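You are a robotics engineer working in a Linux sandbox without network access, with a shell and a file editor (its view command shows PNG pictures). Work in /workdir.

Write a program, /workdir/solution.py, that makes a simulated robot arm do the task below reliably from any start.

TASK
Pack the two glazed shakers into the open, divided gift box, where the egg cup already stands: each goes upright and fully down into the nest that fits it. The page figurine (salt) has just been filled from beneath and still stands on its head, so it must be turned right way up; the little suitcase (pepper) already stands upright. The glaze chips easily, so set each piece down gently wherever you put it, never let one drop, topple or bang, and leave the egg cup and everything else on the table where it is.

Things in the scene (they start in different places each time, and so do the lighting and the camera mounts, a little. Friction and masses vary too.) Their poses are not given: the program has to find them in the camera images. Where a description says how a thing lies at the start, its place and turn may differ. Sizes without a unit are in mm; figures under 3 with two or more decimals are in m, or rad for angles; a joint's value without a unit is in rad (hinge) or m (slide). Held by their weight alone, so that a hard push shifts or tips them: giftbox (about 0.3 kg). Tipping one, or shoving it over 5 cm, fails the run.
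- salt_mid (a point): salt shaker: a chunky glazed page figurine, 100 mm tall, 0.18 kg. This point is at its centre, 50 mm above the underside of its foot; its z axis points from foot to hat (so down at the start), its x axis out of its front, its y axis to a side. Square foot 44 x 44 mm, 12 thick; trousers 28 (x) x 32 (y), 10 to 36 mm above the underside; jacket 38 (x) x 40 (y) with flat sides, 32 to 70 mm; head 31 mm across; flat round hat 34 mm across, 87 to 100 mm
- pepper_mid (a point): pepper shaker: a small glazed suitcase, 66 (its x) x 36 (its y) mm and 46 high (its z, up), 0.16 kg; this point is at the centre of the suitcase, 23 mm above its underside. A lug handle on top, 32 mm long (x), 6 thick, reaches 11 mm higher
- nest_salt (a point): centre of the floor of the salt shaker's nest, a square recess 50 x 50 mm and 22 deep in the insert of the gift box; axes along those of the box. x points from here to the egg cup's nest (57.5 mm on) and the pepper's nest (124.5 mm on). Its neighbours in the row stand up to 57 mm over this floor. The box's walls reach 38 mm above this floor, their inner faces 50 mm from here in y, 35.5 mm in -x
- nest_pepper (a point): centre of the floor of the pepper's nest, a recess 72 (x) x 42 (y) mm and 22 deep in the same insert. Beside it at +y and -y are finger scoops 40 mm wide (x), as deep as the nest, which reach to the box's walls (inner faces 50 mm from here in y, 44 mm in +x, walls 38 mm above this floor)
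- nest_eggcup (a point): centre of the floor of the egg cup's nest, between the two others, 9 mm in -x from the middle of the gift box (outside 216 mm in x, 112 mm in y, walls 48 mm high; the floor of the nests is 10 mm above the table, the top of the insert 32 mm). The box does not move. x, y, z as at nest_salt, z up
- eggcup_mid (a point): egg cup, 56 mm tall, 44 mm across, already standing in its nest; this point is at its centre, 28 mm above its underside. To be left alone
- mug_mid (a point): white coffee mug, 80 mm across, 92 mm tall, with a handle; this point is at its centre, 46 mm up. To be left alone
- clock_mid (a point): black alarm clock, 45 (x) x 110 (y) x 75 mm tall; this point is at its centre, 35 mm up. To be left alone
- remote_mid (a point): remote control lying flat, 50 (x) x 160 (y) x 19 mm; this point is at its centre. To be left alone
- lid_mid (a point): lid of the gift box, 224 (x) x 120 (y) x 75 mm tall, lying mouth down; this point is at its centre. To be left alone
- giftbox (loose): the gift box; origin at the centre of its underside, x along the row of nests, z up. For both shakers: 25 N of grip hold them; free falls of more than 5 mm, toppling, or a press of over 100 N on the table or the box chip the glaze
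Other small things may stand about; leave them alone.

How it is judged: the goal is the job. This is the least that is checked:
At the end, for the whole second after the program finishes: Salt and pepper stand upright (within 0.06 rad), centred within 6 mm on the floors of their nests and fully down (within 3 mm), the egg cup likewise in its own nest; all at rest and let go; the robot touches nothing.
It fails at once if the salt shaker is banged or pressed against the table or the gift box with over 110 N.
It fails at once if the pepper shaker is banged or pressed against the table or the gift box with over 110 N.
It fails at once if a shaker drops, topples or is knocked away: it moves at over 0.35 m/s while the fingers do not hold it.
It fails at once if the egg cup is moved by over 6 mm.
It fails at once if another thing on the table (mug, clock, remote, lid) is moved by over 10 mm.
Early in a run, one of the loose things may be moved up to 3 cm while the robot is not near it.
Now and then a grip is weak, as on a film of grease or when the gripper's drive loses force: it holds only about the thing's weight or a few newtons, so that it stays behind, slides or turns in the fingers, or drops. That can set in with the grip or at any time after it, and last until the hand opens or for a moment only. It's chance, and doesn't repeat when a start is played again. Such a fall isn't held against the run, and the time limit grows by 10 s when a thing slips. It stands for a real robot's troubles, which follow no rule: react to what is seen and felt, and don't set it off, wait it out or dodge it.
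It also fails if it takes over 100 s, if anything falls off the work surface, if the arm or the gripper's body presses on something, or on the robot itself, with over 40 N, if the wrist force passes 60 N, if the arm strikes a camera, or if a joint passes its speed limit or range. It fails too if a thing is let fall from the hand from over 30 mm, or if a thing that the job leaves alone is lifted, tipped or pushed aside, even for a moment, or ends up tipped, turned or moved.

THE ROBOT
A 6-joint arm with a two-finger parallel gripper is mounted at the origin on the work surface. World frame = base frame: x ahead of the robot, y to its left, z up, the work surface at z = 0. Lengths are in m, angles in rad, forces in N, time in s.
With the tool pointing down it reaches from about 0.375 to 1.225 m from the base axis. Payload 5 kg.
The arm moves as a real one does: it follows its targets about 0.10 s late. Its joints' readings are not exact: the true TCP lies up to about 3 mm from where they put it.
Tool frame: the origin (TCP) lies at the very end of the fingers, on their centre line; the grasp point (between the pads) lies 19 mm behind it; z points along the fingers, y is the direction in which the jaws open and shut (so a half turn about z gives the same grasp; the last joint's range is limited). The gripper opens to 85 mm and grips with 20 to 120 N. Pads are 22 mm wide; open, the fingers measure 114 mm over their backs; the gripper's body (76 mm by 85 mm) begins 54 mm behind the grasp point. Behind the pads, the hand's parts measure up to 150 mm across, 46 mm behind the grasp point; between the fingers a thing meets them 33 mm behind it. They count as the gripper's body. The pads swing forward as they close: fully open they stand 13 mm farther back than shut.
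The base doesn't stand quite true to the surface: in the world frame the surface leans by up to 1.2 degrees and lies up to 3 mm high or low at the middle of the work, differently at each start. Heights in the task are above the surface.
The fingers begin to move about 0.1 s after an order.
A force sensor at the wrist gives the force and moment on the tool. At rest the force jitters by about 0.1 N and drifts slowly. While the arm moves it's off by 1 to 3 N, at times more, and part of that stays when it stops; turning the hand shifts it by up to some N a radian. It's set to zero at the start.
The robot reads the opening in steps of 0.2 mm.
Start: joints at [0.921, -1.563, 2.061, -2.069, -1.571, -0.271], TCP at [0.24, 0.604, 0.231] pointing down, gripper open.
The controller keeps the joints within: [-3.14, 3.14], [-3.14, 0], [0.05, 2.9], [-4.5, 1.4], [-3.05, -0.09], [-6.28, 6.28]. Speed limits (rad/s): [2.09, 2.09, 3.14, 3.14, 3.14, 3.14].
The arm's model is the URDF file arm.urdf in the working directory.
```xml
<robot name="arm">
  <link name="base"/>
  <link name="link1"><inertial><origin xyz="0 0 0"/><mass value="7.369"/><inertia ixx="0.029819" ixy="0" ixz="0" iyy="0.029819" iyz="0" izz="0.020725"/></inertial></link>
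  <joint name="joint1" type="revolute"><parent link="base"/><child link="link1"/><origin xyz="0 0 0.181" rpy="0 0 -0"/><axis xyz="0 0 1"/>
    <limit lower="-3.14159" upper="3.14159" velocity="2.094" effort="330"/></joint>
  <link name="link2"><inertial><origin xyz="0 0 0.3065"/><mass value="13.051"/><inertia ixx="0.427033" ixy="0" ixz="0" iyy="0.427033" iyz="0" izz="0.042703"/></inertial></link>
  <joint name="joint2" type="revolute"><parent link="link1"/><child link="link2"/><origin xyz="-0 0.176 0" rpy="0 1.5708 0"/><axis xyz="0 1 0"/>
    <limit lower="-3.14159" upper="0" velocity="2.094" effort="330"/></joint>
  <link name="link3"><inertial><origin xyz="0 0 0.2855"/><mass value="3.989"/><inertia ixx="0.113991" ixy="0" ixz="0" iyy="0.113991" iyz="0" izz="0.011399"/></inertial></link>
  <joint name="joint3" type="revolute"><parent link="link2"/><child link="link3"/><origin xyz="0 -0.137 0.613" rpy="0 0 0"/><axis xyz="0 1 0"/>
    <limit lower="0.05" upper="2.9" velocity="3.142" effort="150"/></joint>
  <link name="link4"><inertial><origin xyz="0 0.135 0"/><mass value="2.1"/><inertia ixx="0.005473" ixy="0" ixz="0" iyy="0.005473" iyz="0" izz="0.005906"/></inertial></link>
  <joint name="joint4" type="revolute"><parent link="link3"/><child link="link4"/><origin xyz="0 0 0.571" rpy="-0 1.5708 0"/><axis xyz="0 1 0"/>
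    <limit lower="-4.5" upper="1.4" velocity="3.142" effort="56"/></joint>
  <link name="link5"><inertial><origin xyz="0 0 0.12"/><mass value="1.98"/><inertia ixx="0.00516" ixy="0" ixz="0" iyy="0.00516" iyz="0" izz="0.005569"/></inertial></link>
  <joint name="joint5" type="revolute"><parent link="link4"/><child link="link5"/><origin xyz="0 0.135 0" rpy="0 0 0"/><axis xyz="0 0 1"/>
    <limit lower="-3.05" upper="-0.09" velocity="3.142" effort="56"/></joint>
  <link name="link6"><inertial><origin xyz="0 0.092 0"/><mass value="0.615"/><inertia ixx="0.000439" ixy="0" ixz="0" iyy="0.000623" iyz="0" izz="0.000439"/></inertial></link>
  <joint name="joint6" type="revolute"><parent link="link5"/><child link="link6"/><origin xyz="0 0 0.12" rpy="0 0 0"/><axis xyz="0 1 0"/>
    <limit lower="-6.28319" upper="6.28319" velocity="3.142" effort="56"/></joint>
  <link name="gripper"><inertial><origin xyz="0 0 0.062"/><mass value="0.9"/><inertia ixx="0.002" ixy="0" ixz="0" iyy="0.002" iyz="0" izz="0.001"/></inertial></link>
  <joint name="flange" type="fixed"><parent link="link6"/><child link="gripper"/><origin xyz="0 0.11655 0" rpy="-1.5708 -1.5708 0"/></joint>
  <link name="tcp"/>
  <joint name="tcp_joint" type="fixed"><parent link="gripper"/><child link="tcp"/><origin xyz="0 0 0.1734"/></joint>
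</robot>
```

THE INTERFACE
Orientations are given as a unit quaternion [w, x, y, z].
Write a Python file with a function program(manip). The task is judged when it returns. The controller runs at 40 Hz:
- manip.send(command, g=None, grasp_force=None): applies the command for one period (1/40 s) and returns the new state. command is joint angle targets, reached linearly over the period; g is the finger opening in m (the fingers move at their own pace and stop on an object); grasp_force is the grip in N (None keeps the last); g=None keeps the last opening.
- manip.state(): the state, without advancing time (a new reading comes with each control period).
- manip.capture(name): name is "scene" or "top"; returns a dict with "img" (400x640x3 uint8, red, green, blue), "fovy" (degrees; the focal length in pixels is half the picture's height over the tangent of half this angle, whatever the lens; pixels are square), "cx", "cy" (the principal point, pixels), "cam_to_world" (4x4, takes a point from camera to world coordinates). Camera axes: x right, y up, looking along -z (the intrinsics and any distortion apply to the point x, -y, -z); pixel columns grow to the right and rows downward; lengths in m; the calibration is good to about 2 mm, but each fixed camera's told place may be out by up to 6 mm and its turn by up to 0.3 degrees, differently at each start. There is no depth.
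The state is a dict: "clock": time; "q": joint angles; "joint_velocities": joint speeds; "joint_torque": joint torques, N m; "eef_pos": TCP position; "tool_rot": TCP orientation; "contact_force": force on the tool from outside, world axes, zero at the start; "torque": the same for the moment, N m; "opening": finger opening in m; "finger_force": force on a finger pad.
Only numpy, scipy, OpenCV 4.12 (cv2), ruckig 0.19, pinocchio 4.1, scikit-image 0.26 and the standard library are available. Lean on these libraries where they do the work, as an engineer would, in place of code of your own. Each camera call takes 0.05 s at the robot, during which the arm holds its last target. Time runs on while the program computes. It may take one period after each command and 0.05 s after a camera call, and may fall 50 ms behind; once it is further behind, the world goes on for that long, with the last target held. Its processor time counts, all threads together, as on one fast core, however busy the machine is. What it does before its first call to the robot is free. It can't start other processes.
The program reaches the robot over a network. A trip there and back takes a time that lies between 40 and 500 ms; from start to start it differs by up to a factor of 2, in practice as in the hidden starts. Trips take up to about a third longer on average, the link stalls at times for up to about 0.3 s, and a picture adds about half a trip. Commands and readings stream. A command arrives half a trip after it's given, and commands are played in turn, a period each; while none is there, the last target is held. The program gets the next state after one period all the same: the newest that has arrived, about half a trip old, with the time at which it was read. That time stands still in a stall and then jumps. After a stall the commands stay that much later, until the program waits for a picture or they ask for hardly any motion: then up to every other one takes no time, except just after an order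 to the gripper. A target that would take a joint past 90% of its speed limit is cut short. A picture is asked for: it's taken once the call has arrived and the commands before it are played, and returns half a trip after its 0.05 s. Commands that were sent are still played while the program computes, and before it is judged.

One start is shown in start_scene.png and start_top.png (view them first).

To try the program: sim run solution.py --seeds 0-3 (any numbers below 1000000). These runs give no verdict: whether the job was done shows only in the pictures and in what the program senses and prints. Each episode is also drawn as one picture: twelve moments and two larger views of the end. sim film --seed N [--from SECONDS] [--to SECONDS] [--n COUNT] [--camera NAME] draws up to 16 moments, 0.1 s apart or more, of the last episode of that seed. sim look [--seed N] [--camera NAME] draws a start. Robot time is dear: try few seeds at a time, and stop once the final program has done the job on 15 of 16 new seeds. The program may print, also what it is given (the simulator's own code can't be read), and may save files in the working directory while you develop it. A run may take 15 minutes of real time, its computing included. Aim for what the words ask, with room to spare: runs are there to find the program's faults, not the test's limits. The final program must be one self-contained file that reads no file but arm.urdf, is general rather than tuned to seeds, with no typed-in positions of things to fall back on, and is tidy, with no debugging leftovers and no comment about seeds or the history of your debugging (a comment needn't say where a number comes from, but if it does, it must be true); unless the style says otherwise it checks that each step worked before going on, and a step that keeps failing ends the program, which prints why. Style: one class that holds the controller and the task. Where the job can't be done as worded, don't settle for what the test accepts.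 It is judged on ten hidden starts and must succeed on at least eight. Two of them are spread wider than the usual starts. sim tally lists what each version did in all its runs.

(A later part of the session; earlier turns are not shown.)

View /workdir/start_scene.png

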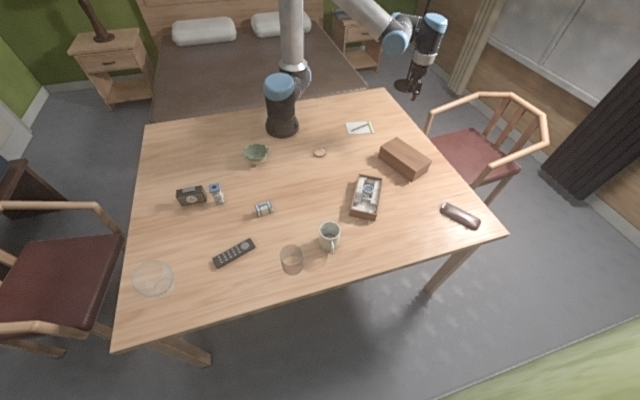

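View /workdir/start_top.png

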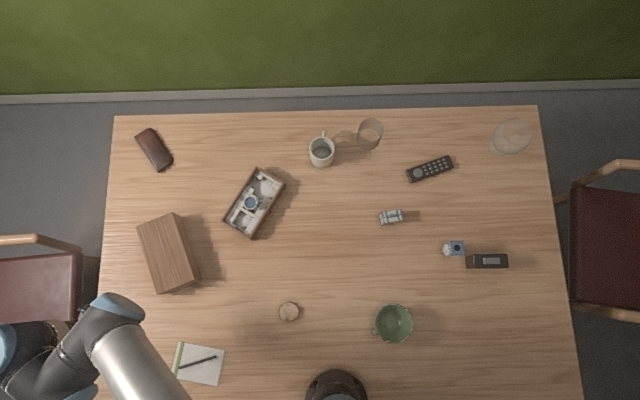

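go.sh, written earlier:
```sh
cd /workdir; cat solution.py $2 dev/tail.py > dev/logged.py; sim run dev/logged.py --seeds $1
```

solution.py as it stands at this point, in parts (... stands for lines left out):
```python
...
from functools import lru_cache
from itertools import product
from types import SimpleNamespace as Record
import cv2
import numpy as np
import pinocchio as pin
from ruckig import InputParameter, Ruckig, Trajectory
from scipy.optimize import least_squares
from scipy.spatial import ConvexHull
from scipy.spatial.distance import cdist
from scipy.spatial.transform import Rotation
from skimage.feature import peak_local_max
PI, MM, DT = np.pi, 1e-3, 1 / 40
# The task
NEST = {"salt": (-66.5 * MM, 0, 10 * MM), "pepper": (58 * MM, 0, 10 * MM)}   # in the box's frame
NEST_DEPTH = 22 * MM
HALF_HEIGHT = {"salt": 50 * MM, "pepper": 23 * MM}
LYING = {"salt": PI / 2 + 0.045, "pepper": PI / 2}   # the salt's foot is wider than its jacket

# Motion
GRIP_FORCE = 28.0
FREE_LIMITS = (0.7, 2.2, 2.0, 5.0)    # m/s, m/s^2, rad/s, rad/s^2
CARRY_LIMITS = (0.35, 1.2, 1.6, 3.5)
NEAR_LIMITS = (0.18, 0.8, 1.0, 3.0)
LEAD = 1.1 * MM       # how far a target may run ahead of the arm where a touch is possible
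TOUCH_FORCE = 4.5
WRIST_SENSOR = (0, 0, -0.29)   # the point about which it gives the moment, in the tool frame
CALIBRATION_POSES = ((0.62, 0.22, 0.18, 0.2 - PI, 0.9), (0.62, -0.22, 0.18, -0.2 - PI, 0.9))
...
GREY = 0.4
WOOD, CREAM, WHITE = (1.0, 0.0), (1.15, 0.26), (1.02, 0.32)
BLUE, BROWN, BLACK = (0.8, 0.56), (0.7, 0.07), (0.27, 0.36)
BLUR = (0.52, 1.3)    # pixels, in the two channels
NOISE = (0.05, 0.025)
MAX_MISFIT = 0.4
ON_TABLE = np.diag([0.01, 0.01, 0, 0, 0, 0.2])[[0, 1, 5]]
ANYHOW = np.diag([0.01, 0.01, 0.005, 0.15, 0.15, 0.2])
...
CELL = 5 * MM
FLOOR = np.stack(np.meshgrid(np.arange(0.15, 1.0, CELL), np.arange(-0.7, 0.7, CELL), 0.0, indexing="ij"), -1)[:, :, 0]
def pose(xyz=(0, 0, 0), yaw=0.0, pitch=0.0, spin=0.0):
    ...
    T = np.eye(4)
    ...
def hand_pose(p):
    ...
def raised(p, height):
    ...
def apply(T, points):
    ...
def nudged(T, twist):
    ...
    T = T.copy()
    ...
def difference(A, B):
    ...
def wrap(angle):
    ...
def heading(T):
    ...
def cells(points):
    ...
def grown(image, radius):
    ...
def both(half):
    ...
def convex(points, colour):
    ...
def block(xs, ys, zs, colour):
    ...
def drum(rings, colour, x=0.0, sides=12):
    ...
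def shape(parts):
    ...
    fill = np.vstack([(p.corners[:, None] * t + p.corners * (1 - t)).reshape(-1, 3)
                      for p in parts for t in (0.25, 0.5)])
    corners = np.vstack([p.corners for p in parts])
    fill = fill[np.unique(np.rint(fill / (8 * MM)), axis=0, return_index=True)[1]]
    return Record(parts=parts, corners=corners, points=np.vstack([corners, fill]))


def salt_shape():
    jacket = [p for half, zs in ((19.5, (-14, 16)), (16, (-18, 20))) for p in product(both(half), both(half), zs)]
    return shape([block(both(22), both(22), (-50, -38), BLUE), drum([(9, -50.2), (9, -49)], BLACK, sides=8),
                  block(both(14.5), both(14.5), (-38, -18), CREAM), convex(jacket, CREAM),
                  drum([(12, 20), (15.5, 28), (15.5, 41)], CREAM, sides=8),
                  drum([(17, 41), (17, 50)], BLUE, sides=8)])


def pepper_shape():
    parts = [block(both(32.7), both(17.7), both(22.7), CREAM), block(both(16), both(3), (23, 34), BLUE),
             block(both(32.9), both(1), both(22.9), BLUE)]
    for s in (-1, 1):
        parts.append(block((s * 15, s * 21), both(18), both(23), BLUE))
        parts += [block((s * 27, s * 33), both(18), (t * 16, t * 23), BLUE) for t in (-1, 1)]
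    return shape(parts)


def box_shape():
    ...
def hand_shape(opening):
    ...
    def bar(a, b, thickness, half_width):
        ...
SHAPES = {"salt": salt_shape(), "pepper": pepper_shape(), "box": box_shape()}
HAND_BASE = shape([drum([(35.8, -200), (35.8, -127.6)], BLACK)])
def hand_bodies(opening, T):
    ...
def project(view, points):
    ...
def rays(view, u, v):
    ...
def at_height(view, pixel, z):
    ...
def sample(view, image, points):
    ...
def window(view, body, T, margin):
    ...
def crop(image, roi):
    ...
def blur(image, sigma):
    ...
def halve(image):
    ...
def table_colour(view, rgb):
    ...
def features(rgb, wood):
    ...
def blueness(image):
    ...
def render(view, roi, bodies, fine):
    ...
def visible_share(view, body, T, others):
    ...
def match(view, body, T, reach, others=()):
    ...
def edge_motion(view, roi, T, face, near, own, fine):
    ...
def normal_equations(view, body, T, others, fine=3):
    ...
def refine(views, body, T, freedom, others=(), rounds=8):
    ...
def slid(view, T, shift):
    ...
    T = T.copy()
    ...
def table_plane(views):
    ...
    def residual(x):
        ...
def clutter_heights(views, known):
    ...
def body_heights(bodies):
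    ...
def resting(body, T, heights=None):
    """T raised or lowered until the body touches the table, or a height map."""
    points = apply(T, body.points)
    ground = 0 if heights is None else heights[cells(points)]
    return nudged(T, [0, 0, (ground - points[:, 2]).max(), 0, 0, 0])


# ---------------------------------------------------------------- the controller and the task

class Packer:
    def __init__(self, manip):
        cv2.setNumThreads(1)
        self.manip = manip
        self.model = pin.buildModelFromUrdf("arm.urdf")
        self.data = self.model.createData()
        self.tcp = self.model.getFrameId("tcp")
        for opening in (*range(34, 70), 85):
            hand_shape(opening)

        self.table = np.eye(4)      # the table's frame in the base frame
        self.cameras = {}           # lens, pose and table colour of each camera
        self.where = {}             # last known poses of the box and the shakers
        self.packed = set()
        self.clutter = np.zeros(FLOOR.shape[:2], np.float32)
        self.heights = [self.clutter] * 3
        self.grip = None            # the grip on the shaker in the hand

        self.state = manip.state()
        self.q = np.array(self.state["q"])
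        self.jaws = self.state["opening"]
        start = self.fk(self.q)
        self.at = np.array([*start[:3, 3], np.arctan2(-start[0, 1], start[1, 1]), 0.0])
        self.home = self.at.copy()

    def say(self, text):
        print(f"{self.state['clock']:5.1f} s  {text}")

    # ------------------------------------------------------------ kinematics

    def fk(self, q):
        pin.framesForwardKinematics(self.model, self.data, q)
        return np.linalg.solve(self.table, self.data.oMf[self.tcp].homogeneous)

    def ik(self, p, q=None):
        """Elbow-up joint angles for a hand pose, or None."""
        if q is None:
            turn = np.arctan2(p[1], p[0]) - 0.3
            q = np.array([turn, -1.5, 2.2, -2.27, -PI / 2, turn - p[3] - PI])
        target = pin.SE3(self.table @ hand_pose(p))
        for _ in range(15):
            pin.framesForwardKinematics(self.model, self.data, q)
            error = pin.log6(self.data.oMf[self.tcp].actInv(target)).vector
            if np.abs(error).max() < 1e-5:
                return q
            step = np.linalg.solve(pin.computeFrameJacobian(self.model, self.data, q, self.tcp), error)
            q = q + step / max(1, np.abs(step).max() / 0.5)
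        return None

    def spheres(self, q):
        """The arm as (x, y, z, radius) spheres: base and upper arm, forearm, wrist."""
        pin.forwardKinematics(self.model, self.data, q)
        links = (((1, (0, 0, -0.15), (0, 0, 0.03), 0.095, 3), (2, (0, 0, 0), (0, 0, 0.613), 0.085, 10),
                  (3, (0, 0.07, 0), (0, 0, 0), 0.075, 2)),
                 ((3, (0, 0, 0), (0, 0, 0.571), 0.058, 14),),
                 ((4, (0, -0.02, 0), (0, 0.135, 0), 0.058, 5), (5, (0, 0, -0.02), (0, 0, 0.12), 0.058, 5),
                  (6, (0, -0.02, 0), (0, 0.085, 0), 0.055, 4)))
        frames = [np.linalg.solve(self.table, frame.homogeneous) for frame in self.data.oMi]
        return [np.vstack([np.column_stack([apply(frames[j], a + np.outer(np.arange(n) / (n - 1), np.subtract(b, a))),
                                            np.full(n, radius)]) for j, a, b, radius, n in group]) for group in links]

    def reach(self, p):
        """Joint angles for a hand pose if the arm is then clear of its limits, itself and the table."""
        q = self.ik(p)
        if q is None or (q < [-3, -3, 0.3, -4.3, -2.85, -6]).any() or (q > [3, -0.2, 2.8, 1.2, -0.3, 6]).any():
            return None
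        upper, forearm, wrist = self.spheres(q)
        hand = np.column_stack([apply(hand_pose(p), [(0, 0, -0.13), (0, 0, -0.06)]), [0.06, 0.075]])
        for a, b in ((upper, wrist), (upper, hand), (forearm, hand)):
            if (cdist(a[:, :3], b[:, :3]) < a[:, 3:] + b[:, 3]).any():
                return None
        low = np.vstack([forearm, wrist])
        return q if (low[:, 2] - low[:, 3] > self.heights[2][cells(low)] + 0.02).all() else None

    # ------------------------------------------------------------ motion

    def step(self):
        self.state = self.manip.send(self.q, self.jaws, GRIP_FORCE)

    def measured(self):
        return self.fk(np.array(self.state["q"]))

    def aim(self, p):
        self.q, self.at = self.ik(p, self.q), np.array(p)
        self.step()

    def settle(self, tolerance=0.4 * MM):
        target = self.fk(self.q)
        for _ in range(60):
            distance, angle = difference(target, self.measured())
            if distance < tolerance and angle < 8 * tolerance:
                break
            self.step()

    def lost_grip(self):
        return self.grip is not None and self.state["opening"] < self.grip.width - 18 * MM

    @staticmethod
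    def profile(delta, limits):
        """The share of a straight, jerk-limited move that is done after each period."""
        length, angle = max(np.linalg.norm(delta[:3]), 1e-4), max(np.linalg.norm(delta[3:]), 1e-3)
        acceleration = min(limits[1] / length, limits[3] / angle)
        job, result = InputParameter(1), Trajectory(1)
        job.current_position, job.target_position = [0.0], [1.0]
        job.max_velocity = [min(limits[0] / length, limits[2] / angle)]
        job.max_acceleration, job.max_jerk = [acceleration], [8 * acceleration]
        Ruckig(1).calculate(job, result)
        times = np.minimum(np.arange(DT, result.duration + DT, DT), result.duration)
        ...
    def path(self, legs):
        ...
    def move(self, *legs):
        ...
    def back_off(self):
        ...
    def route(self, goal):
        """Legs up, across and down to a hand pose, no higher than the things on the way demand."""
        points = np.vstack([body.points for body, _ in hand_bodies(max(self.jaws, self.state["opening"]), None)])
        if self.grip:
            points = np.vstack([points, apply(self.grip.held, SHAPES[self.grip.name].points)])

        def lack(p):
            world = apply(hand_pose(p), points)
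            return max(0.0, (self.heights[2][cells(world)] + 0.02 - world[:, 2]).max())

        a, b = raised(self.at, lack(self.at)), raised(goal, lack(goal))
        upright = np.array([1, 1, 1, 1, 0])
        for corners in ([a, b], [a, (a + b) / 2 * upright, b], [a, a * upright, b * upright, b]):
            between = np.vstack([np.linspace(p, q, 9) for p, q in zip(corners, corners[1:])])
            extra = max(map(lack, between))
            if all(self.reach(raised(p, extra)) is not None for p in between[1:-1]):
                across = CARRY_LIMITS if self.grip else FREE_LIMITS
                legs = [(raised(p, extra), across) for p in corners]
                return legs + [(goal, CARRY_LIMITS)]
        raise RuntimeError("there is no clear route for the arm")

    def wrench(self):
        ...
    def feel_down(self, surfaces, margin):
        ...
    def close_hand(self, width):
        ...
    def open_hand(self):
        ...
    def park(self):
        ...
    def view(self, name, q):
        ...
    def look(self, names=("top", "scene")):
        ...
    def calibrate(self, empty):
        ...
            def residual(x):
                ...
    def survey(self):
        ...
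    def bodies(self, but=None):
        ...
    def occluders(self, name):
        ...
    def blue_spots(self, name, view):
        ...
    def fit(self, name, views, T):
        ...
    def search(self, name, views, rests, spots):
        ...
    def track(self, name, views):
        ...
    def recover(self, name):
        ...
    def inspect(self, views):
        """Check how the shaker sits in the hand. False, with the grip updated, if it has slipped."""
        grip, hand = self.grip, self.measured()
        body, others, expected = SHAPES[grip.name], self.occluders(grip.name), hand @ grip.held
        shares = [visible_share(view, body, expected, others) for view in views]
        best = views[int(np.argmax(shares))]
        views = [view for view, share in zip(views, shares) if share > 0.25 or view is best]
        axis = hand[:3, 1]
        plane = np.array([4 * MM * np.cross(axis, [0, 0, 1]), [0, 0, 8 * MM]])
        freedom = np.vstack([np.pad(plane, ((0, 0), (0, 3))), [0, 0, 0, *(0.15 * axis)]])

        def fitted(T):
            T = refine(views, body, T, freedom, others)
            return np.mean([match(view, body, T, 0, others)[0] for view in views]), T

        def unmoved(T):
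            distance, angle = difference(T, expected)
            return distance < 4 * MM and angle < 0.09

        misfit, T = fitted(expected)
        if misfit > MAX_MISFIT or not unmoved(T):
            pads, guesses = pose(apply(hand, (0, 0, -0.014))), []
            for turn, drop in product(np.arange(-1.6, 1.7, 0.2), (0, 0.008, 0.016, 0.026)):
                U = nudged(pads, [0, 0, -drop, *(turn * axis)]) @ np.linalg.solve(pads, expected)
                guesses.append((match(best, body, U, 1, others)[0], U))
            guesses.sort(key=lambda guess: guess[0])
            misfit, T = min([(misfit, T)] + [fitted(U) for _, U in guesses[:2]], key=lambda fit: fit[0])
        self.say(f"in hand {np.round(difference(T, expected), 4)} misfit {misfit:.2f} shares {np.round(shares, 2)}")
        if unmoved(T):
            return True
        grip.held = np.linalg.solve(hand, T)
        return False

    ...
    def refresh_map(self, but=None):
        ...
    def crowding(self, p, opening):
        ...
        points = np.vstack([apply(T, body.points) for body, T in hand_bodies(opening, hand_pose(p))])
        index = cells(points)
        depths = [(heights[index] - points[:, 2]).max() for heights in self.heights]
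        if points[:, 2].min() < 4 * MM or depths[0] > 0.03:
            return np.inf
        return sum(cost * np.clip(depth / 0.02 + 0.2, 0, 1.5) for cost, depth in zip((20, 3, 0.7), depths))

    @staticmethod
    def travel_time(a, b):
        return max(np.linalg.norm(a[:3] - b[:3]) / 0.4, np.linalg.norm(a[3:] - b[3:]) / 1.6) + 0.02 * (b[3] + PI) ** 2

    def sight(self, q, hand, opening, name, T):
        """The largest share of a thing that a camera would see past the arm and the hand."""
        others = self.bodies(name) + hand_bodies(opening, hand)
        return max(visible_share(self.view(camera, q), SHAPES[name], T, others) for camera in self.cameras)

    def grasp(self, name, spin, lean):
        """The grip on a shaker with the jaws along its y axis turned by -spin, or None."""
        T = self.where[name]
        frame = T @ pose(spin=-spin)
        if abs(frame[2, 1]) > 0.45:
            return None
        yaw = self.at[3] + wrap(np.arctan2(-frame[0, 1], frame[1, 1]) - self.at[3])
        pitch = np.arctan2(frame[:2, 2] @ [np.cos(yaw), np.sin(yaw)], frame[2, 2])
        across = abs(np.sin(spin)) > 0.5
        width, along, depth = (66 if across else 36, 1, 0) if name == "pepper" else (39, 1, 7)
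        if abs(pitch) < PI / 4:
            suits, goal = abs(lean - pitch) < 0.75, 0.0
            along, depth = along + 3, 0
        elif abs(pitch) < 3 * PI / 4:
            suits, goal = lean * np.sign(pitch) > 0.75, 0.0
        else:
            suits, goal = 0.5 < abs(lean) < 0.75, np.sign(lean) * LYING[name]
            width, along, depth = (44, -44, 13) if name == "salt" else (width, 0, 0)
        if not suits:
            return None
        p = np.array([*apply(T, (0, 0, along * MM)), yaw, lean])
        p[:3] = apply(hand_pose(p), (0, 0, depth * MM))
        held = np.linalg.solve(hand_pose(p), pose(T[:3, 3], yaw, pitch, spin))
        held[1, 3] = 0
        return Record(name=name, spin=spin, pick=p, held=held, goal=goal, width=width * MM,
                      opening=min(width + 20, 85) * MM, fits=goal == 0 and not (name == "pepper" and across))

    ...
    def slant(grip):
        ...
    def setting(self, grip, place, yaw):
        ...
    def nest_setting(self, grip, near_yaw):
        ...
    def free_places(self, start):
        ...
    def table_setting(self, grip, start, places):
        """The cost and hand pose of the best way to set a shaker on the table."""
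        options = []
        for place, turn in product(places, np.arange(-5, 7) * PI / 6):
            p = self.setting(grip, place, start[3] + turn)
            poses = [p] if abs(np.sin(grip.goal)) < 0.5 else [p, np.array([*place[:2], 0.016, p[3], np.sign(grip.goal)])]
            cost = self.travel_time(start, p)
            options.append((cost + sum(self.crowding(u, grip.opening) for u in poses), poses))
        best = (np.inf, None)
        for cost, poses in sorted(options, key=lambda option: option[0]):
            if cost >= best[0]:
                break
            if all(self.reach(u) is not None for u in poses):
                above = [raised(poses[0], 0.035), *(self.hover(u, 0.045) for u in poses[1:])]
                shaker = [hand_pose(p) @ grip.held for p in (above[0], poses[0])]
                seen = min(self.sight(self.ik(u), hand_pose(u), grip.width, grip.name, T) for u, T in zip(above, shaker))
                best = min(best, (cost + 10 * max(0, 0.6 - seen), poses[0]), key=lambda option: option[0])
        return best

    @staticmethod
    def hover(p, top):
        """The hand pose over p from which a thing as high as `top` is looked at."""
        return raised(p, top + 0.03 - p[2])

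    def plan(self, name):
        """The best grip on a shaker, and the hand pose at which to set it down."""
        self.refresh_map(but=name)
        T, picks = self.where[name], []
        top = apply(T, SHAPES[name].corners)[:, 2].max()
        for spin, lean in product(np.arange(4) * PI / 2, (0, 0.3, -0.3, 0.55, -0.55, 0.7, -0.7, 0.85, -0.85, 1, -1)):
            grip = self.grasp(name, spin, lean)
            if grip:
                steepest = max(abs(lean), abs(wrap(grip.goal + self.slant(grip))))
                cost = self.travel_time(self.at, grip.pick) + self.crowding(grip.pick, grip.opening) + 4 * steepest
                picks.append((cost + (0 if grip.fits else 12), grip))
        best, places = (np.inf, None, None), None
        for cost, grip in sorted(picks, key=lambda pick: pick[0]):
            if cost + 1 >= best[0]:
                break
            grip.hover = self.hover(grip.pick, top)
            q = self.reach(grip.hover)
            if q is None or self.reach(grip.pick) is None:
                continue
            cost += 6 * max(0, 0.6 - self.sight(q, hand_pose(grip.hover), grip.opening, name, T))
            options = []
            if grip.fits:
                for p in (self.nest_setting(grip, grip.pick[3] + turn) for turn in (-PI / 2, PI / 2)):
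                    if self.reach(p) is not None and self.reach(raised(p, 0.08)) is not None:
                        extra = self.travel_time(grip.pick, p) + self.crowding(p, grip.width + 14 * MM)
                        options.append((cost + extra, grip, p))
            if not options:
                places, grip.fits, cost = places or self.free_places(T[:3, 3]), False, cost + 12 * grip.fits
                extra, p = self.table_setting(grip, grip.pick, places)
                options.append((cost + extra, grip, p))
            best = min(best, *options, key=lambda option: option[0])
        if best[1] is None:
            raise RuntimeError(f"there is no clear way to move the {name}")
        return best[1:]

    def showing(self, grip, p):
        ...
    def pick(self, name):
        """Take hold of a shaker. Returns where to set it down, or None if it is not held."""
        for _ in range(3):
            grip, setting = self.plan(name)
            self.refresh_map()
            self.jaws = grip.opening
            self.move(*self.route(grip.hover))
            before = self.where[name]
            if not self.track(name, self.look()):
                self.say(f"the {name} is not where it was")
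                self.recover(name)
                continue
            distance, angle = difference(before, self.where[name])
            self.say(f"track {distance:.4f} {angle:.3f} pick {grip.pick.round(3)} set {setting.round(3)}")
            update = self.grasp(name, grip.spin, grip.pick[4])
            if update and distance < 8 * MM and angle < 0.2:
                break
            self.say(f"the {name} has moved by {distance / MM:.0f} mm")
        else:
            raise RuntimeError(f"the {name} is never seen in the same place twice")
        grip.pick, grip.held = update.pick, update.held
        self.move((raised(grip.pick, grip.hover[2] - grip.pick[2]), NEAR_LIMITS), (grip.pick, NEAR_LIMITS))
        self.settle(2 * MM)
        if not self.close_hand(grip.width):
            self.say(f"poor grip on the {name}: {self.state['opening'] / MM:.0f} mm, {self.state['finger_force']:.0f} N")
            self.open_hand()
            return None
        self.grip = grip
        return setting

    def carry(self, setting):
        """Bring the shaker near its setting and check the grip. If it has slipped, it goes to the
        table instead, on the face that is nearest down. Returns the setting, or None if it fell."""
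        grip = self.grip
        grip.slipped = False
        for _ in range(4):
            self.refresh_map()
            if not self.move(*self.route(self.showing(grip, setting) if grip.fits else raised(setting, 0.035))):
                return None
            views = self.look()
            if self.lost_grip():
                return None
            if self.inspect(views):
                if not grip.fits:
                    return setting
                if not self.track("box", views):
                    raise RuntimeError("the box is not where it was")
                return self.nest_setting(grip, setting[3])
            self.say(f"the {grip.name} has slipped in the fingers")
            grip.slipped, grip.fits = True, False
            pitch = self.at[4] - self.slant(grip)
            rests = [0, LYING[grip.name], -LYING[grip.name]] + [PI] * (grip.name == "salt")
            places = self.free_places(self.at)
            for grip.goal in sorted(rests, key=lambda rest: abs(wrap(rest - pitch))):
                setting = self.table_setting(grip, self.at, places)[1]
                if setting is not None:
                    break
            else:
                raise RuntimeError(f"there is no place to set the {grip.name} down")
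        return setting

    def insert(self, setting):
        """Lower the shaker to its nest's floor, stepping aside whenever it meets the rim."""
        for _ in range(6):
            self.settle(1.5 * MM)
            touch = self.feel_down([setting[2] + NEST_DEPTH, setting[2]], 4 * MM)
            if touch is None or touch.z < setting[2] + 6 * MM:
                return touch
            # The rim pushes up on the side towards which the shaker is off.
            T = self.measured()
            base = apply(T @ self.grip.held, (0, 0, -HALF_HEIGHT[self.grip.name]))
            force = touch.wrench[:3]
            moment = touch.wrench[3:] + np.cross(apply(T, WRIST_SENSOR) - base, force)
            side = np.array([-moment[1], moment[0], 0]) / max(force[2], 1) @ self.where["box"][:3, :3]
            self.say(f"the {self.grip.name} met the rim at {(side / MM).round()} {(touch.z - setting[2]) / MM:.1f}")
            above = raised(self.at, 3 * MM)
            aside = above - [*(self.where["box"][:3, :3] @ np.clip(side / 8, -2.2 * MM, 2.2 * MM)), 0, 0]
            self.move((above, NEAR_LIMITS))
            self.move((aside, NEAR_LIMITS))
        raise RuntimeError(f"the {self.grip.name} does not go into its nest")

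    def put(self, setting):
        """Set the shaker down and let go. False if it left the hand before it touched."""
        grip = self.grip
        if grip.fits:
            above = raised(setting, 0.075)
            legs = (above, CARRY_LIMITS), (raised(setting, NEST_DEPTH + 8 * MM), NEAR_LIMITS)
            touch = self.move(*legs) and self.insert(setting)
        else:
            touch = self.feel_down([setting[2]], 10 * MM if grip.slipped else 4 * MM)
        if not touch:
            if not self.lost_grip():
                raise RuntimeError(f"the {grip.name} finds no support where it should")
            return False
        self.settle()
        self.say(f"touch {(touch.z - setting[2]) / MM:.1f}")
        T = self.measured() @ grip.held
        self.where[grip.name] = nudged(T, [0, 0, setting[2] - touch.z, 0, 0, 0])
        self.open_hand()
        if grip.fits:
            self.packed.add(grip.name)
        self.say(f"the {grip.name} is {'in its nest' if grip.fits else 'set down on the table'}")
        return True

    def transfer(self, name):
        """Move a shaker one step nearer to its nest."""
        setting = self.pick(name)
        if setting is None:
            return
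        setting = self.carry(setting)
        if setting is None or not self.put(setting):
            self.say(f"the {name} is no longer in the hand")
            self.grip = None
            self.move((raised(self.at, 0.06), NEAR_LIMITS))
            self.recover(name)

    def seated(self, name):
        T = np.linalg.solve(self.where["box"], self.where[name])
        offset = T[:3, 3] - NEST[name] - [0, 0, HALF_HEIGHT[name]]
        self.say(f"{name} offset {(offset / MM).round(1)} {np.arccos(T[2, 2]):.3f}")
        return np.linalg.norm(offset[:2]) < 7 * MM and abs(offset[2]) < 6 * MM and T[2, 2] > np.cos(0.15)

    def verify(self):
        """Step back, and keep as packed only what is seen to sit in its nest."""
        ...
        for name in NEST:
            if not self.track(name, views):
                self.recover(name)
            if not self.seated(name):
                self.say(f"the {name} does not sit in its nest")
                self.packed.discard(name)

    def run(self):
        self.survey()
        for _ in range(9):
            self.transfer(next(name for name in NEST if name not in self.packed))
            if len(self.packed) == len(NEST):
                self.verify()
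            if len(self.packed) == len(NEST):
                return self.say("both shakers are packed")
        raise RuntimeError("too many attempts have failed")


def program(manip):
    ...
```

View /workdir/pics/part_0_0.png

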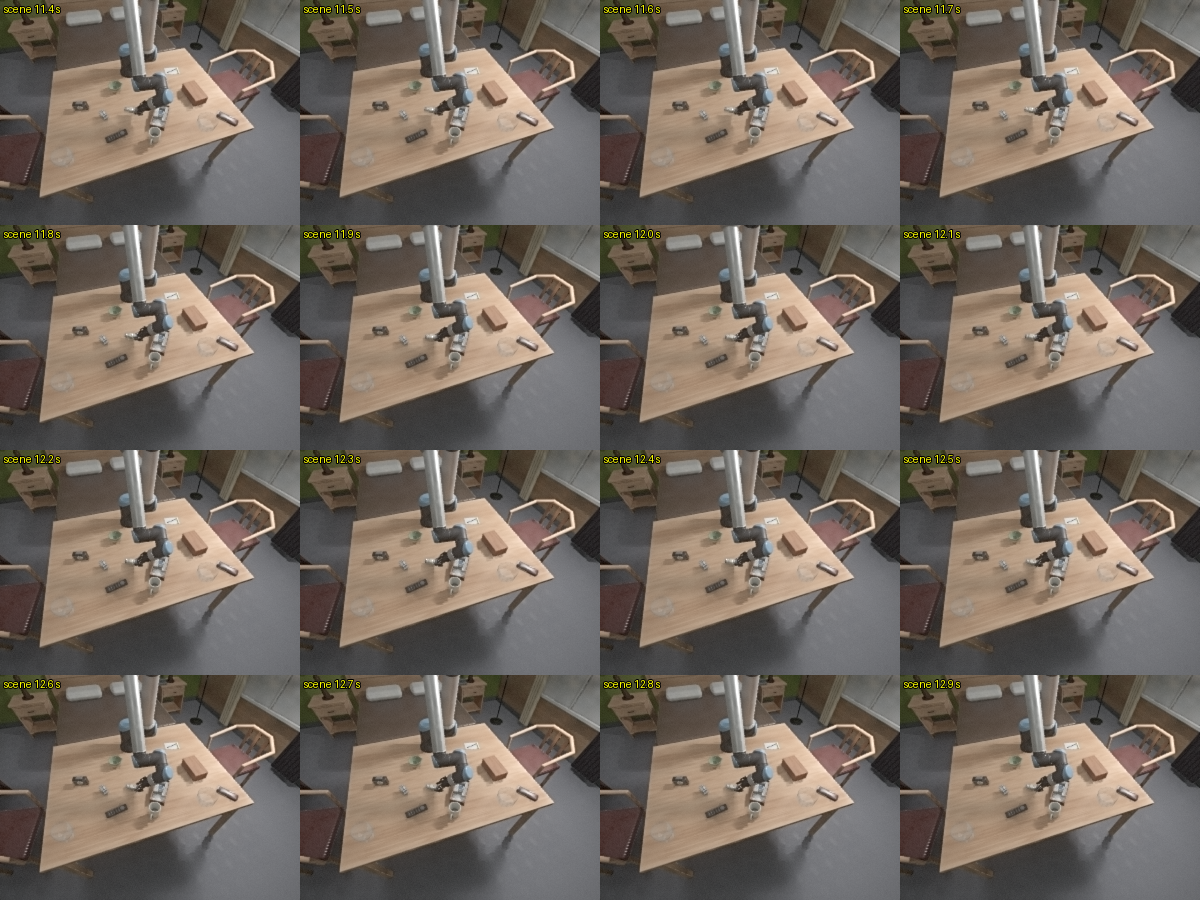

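```bash
cd /workdir; python3 - <<'E'
s=open('solution.py').read()
def rep(a,b,new):
    global s
    i=s.index(a);j=s.index(b,i);s=s[:i]+new+s[j:]
rep("def salt_shape","def pepper_shape",'''def cushion(half, zs, bevel, colour):
    """A square block with bevelled edges."""
    inner, heights = both(half - bevel), (zs[0] + bevel, zs[1] - bevel)
    return convex([*product(both(half), inner, heights), *product(inner, both(half), heights),
                   *product(inner, inner, zs)], colour)


def salt_shape():
    return shape([cushion(22, (-50, -38), 1.8, BLUE), drum([(9.5, -50.2), (9.5, -49)], BLACK),
                  cushion(15, (-42, -14), 3.5, CREAM), cushion(19.5, (-18, 20), 4.2, CREAM),
                  drum([(11, 20), (11, 22.5)], BLUE, sides=8), drum([(10, 22), (15.3, 28), (15.3, 37)], CREAM),
                  drum([(17, 37), (17, 40.5)], CREAM), drum([(16.7, 40.5), (16.7, 50)], BLUE)])


''')
s=s.replace("(t * 16, t * 23)","(t * 14, t * 23)").replace("GRIP_FORCE = 28.0","GRIP_FORCE = 26.0")
s=s.replace('''            world = apply(hand_pose(p), points)
            return max(0.0, (self.heights[2][cells(world)] + 0.02 - world[:, 2]).max())''','''            world = np.vstack([apply(hand_pose(p), points), p[:3] - [0, 0, hanging]])
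            return max(0.0, (self.heights[2][cells(world)] + 0.02 - world[:, 2]).max())''')
s=s.replace('''        if self.grip:
            points = np.vstack([points, apply(self.grip.held''','''        hanging = self.grip.hanging if self.grip else 0.0
        if self.grip:
            points = np.vstack([points, apply(self.grip.held''')
s=s.replace('''        return Record(name=name, spin=spin, pick=p, held=held, goal=goal, width=width * MM,
''','''        hanging = HALF_HEIGHT[name] + (abs(along) - depth) * MM   # below the TCP, should it swing in a weak grip
        return Record(name=name, spin=spin, pick=p, held=held, goal=goal, width=width * MM, hanging=hanging,
''')
s=s.replace("above = [raised(poses[0], 0.035), *(self.hover(u, 0.045) for u in poses[1:])]","above = [self.over(grip, poses[0]), *(self.hover(u, 0.045) for u in poses[1:])]")
s=s.replace('''    def plan(self, name):''','''    @staticmethod
    def over(grip, p):
        """The hand pose over a setting on the table at which the grip is checked."""
        return raised(p, max(0.035, grip.hanging + 0.02 - p[2]))

    def plan(self, name):''')
rep("    def carry(self","    def insert(self",'''    def carry(self, setting):
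        """Bring the shaker near its setting and check the grip. If it has slipped, it goes to the
        table instead, on the face that is nearest down. Returns the setting, or None if it fell."""
        grip = self.grip
        for _ in range(4):
            self.refresh_map()
            if not self.move(*self.route((self.showing if grip.fits else self.over)(grip, setting))):
                return None
            views = self.look()
            if self.lost_grip():
                return None
            if self.inspect(views):
                if not grip.fits:
                    return setting
                if not self.track("box", views):
                    raise RuntimeError("the box is not where it was")
                return self.nest_setting(grip, setting[3])
            self.say(f"the {grip.name} has slipped in the fingers")
            grip.slipped, grip.fits = True, False
            pitch = self.at[4] - self.slant(grip)
            rests = [0, LYING[grip.name], -LYING[grip.name]] + [PI] * (grip.name == "salt")
            places = self.free_places(self.at)
            for grip.goal in sorted(rests, key=lambda rest: abs(wrap(rest - pitch))):
                setting = self.table_setting(grip, self.at, places)[1]
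                if setting is not None:
                    break
            else:
                raise RuntimeError(f"there is no place to set the {grip.name} down")
        return setting

''')
s=s.replace("        self.grip = grip\n        return setting","        self.grip, grip.slipped = grip, False\n        return setting")
s=s.replace("""        for _ in range(6):
            self.settle(1.5 * MM)""","""        for _ in range(4):
            self.settle(1.5 * MM)""").replace("if touch is None or touch.z < setting[2] + 6 * MM:","if touch is None or abs(touch.z - setting[2] - NEST_DEPTH) > 6 * MM:").replace('''        raise RuntimeError(f"the {self.grip.name} does not go into its nest")''','''        return None''')
rep("    def put(self","    def seated(self",'''    def put(self, setting):
        """Lower the shaker and let go. False, without letting go, unless it lands where it should."""
        grip = self.grip
        margin = 10 * MM if grip.slipped else 4 * MM
        if grip.fits:
            legs = (raised(setting, 0.075), CARRY_LIMITS), (raised(setting, NEST_DEPTH + 10 * MM), NEAR_LIMITS)
            touch = self.move(*legs) and self.insert(setting)
        else:
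            touch = self.feel_down([setting[2]], margin)
        self.say(f"touch {touch and (touch.z - setting[2]) / MM}")
        if not touch or touch.z > setting[2] + margin + 2 * MM:
            self.say(f"the {grip.name} does not land where it should")
            return False
        self.settle()
        self.where[grip.name] = nudged(self.measured() @ grip.held, [0, 0, setting[2] - touch.z, 0, 0, 0])
        self.open_hand()
        if grip.fits:
            self.packed.add(grip.name)
        self.say(f"the {grip.name} is {'in its nest' if grip.fits else 'set down on the table'}")
        return True

    def transfer(self, name):
        """Move a shaker one step nearer to its nest."""
        setting = self.pick(name)
        if setting is None:
            return
        for _ in range(3):
            setting = self.carry(setting)
            if setting is not None and self.put(setting):
                return
            if self.lost_grip():
                self.say(f"the {name} has slipped out of the hand")
                self.grip = None
                self.move((raised(self.at, 0.06), NEAR_LIMITS))
                return self.recover(name)
        raise RuntimeError(f"the {name} cannot be set down")

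''')
rep("    def seated(self","    def run(self",'''    def seated(self, name, views):
        """Whether a shaker is seen upright on its nest's floor."""
        body, others = SHAPES[name], self.occluders(name)
        nominal = self.where["box"] @ pose(np.add(NEST[name], [0, 0, HALF_HEIGHT[name]]))
        T = refine(views, body, nominal, 5 * MM * np.eye(6)[:3], others)
        misfit = np.mean([match(view, body, T, 0, others)[0] for view in views])
        self.say(f"{name} offset {((T - nominal)[:3, 3] / MM).round(1)} {misfit:.3f}")
        if misfit > MAX_MISFIT or difference(T, nominal)[0] > 8 * MM:
            return False
        self.where[name] = nominal
        return True

    def verify(self):
        """Step back, and keep as packed only what is seen to sit in its nest."""
        self.park()
        views = self.look()
        self.track("box", views)
        for name in NEST:
            if not self.seated(name, views):
                self.say(f"the {name} does not sit in its nest")
                self.packed.discard(name)
                self.recover(name)

''')
s=s.replace('''self.say(f"in hand {np.round(difference(T, expected), 4)}''','''self.say(f"in hand {((T - expected)[:3, 3] @ pose(yaw=self.at[3])[:3, :3] / MM).round(1)} {difference(T, expected)[1]:.3f}''')
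open('solution.py','w').write(s)
E
cat > dev/probe.py <<'E'


class Dev(Packer):
    extra = []
    def insert(self, setting):
        touch = super().insert(setting)
        if not touch or touch.z > setting[2] + 6 * MM: return touch
        self.move((raised(self.at, 3 * MM), NEAR_LIMITS)); B = self.where['box']; out = []
        for k in (1, 0):
            hits = []
            for sgn in (1, -1):
                d = np.r_[sgn * B[:3, k], 0, 0]; self.settle(0.15 * MM); W = []
                for _ in range(6): self.step(); W.append(self.wrench())
                w0 = np.mean(W, 0)
                for _ in range(200):
                    m = self.measured()[:3, 3]; w = self.wrench() - w0
                    if np.cross([0, 0, -.25], -d[:3]) @ w[3:] / .0625 > 1.0 and -w[:3] @ d[:3] > .7: break
                    self.aim(self.at + d * np.clip(0.7 * MM - (self.at[:3] - m) @ d[:3], 0, 0.12 * MM))
                hits.append(m @ B[:3, k]); self.aim(self.at - d * ((self.at[:3] - m) @ d[:3] + 0.3 * MM))
                self.move((self.at - d * 1.5 * MM, NEAR_LIMITS))
            c = np.mean(hits); out.append((c - setting[:3] @ B[:3, k], hits[0] - hits[1]))
            self.move((self.at + np.r_[B[:3, k], 0, 0] * (c - self.at[:3] @ B[:3, k]), NEAR_LIMITS))
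        self.say(f"PROBE {self.grip.name} true-planned x {out[1][0]/MM:.1f} y {out[0][0]/MM:.1f} play {out[1][1]/MM:.1f} {out[0][1]/MM:.1f} yaw {heading(B):.2f}")
        true = self.at.copy(); true[2] = touch.z
        self.extra.append(dict(name=self.grip.name, true=true, setting=setting, clock=self.state['clock']))
        self.settle(); return self.feel_down([touch.z], 4 * MM)
E
bash dev/go.sh 1-4 dev/probe.py
```

```text
seed 1: ran (69.41 s, 1.91 s of it while the program computed)
  peaks (forces smoothed over 0.04 s; joint_speed as a share of its limit): {'wrist_N': 17.96, 'joint_speed': 0.74}
  printed:
      3.6 s  box found at [0.621 0.219 0.   ], misfit 0.15
      3.6 s  salt found at [ 0.559 -0.315  0.05 ], misfit 0.18
      3.6 s  pepper found at [ 0.671 -0.221  0.023], misfit 0.12
      6.2 s  track 0.0006 0.005 pick [ 0.566 -0.312  0.084 -2.741  0.7  ] set [ 0.551 -0.038  0.013 -2.217 -0.826]
     10.4 s  in hand [ 1.2 -0.  -2.1] 0.006 misfit 0.19 shares [0.23 0.87]
     12.6 s  touch 0.990873134693062
     13.0 s  the salt is set down on the table
     15.1 s  track 0.0017 0.025 pick [ 0.533 -0.062  0.016 -2.217  0.85 ] set [ 0.56   0.182  0.056 -2.605 -0.766]
     19.4 s  in hand [-2.   0.   0.2] 0.013 misfit 0.17 shares [0.   0.63]
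     41.6 s  PROBE salt true-planned x -8.8 y 9.3 play 18.0 15.7 yaw 0.54
     42.5 s  touch 0.4943067088452324
     43.0 s  the salt is in its nest
     46.2 s  track 0.0011 0.021 pick [ 0.671 -0.221  0.027 -1.515 -0.3  ] set [ 0.671  0.249  0.037 -2.605 -0.3  ]
     51.1 s  in hand [ 0.6 -0.   1.1] 0.008 misfit 0.20 shares [0.04 0.68]
     64.1 s  PROBE pepper true-planned x 2.9 y -0.3 play 5.9 6.0 yaw 0.54
     65.0 s  touch 0.5489387894944964
     65.4 s  the pepper is in its nest
     67.8 s  salt offset [2.9 4.5 0.2] 0.166
     67.8 s  pepper offset [ 2.   0.8 -0.2] 0.094
     67.8 s  both shakers are packed
    log 39882
seed 2: ran (68.58 s, 1.97 s of it while the program computed)
  peaks (forces smoothed over 0.04 s; joint_speed as a share of its limit): {'wrist_N': 24.41, 'joint_speed': 0.73}
  printed:
      3.7 s  box found at [0.483 0.169 0.   ], misfit 0.20
      3.7 s  salt found at [ 0.602 -0.051  0.05 ], misfit 0.09
      3.7 s  pepper found at [ 0.536 -0.3    0.023], misfit 0.20
      6.4 s  track 0.0005 0.002 pick [ 0.604 -0.06   0.084 -4.436  0.7  ] set [ 0.539 -0.078  0.013 -4.436 -0.826]
     10.1 s  in hand [ 0.7  0.  -0.5] 0.025 misfit 0.13 shares [0.99 0.86]
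     12.4 s  touch 0.8826540788847599
     12.8 s  the salt is set down on the table
     15.0 s  track 0.0016 0.002 pick [ 0.531 -0.049  0.016 -4.436  0.85 ] set [ 0.42   0.202  0.056 -3.631 -0.766]
     19.3 s  in hand [1.6 0.  1.3] 0.016 misfit 0.25 shares [0.95 0.67]
     39.2 s  PROBE salt true-planned x -3.0 y 5.8 play 6.1 18.0 yaw -0.49
     40.3 s  touch 0.2859759834773837
     40.7 s  the salt is in its nest
     42.9 s  track 0.0290 0.022 pick [ 0.536 -0.3    0.027 -4.13   0.   ] set [ 0.534  0.142  0.037 -3.631  0.   ]
     42.9 s  the pepper has moved by 29 mm
     44.0 s  track 0.0002 0.000 pick [ 0.545 -0.272  0.027 -4.152  0.   ] set [ 0.534  0.142  0.037 -3.631  0.   ]
     47.9 s  in hand [ 3.5  0.  -1.5] 0.075 misfit 0.17 shares [0.   0.93]
     63.4 s  PROBE pepper true-planned x -1.9 y 1.1 play 5.9 7.1 yaw -0.49
     64.3 s  touch -1.0590902962370197
     64.8 s  the pepper is in its nest
     66.9 s  salt offset [ 2.3  4.7 -1.3] 0.164
     66.9 s  pepper offset [ 0.6  1.6 -0.4] 0.146
     66.9 s  both shakers are packed
    log 59992
seed 3: stopped at 100.01 s: out of time (100.01 s, 4.34 s of it while the program computed)
  peaks (forces smoothed over 0.04 s; joint_speed as a share of its limit): {'wrist_N': 41.05, 'joint_speed': 0.74}
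  printed:
      4.0 s  box found at [0.584 0.142 0.   ], misfit 0.15
      4.0 s  salt found at [ 0.696 -0.114  0.05 ], misfit 0.16
      4.0 s  pepper found at [ 0.576 -0.429  0.023], misfit 0.09
      6.2 s  track 0.0203 0.035 pick [ 0.704 -0.116  0.084 -3.381  0.7  ] set [ 0.535 -0.078  0.013 -4.428 -0.826]
      6.2 s  the salt has moved by 20 mm
      8.6 s  track 0.0010 0.012 pick [ 0.668 -0.111  0.084 -3.346 -0.7  ] set [ 0.559 -0.107  0.013 -3.87   0.826]
     12.8 s  in hand [ 2.1  0.  -0.3] 0.010 misfit 0.16 shares [1.   0.97]
     15.2 s  touch 1.3447172291649079
     15.6 s  the salt is set down on the table
     18.7 s  track 0.0017 0.003 pick [ 0.581 -0.127  0.016 -3.87  -1.   ] set [ 0.522  0.136  0.055 -3.046  0.615]
     23.1 s  in hand [ 4.2  0.  -1.6] 0.012 misfit 0.22 shares [0.84 0.97]
     23.1 s  the salt has slipped in the fingers
     24.9 s  in hand [ 0.5 -0.   0.7] 0.008 misfit 0.20 shares [0.77 0.95]
     27.8 s  touch 0.0015100289825140112
     28.2 s  the salt is set down on the table
     30.1 s  track 0.0010 0.032 pick [ 0.515 -0.035  0.054 -3.646  0.   ] set [ 5.180e-01  1.350e-01  6.400e-02 -3.046e+00 -1.000e-03]
     33.6 s  in hand [ 2.4 -0.  -1.6] 0.035 misfit 0.39 shares [0.   0.94]
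     53.4 s  PROBE salt true-planned x 0.3 y 0.5 play 6.0 6.9 yaw 0.10
     54.5 s  touch -0.1904452032619186
     54.9 s  the salt is in its nest
     57.3 s  track 0.0002 0.003 pick [ 0.576 -0.429  0.027 -4.426 -0.3  ] set [ 0.642  0.147  0.037 -3.046 -0.3  ]
     62.3 s  in hand [-1.2  0.   4.7] 0.008 misfit 0.14 shares [0.11 0.61]
     62.3 s  the pepper has slipped in the fingers
     64.9 s  in hand [ 7.4  0.  25.2] 1.324 misfit 0.30 shares [0.  0.6]
     64.9 s  the pepper has slipped in the fingers
     66.8 s  in hand [ -1.5  -0.  -27.1] 0.725 misfit 0.48 shares [0.97 0.01]
     66.8 s  the pepper has slipped in the fingers
     69.1 s  in hand [ 1.6 -0.   0.1] 0.565 misfit 0.31 shares [0.  0.7]
     69.1 s  the pepper has slipped in the fingers
     70.2 s  touch 16.525749424695285
     70.2 s  the pepper does not land where it should
     72.3 s  in hand [13.2  0.  26.8] 1.626 misfit 0.17 shares [0.   0.74]
     72.3 s  the pepper has slipped in the fingers
     74.6 s  in hand [ -9.4   0.  -24.6] 1.577 misfit 0.16 shares [0.44 0.61]
     74.6 s  the pepper has slipped in the fingers
     76.0 s  in hand [-0.3  0.   0.5] 0.003 misfit 0.16 shares [0.45 0.69]
     78.7 s  touch 1.551455853704444
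     79.2 s  the pepper is set down on the table
     80.5 s  track 0.0010 0.010 pick [ 0.49  -0.11   0.027 -4.616 -0.3  ] set [ 0.642  0.147  0.037 -3.046 -0.301]
     85.0 s  in hand [2.1 0.  0.4] 0.032 misfit 0.22 shares [0.   0.73]
    log 34122
seed 4: ran (67.03 s, 2.46 s of it while the program computed)
  peaks (forces smoothed over 0.04 s; joint_speed as a share of its limit): {'wrist_N': 27.15, 'joint_speed': 0.73}
  printed:
      4.2 s  box found at [0.502 0.17  0.   ], misfit 0.15
      4.2 s  salt found at [ 0.424 -0.261  0.05 ], misfit 0.20
      4.2 s  pepper found at [ 0.538 -0.204  0.023], misfit 0.14
      6.8 s  track 0.0192 0.038 pick [ 0.433 -0.261  0.084 -3.152  0.7  ] set [ 0.483 -0.005  0.013 -2.105 -0.826]
      6.8 s  the salt has moved by 19 mm
      8.0 s  track 0.0007 0.023 pick [ 0.423 -0.245  0.084 -3.114  0.7  ] set [ 0.478 -0.059  0.013 -4.161 -0.826]
     12.2 s  in hand [-2.8 -0.  -3.2] 0.039 misfit 0.14 shares [1.   0.81]
     12.2 s  the salt has slipped in the fingers
     14.2 s  in hand [-0.6 -0.   2.1] 0.025 misfit 0.20 shares [0.98 0.9 ]
     17.5 s  touch 2.0299023521127593
     18.0 s  the salt is set down on the table
     20.3 s  track 0.0008 0.018 pick [ 0.54  -0.044  0.016 -4.685  0.85 ] set [ 0.439  0.205  0.056 -3.647 -0.766]
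     24.8 s  in hand [-1.6 -0.   0.8] 0.021 misfit 0.25 shares [0.91 0.66]
     39.5 s  PROBE salt true-planned x -2.5 y -1.5 play 5.4 11.2 yaw -0.50
     40.8 s  touch 2.2711548175884873
     41.3 s  the salt is in its nest
     43.5 s  track 0.0008 0.001 pick [ 0.538 -0.204  0.027 -4.317  0.   ] set [ 0.552  0.142  0.037 -3.647  0.   ]
     47.3 s  in hand [ 1.9 -0.   0.3] 0.004 misfit 0.29 shares [0.   0.88]
     61.5 s  PROBE pepper true-planned x -1.2 y 1.9 play 5.9 5.9 yaw -0.48
     62.6 s  touch -0.7963515722752279
     63.0 s  the pepper is in its nest
     65.4 s  salt offset [ 1.7  4.1 -0.3] 0.121
     65.4 s  pepper offset [ 0.3  1.7 -0.2] 0.114
     65.4 s  both shakers are packed
    log 40547
seed 1 drawn, picture: /workdir/pics/film_9_1.png
seed 2 drawn, picture: /workdir/pics/film_9_2.png
seed 3 drawn, picture: /workdir/pics/film_9_3.png
seed 4 drawn, picture: /workdir/pics/film_9_4.png
4 run
```

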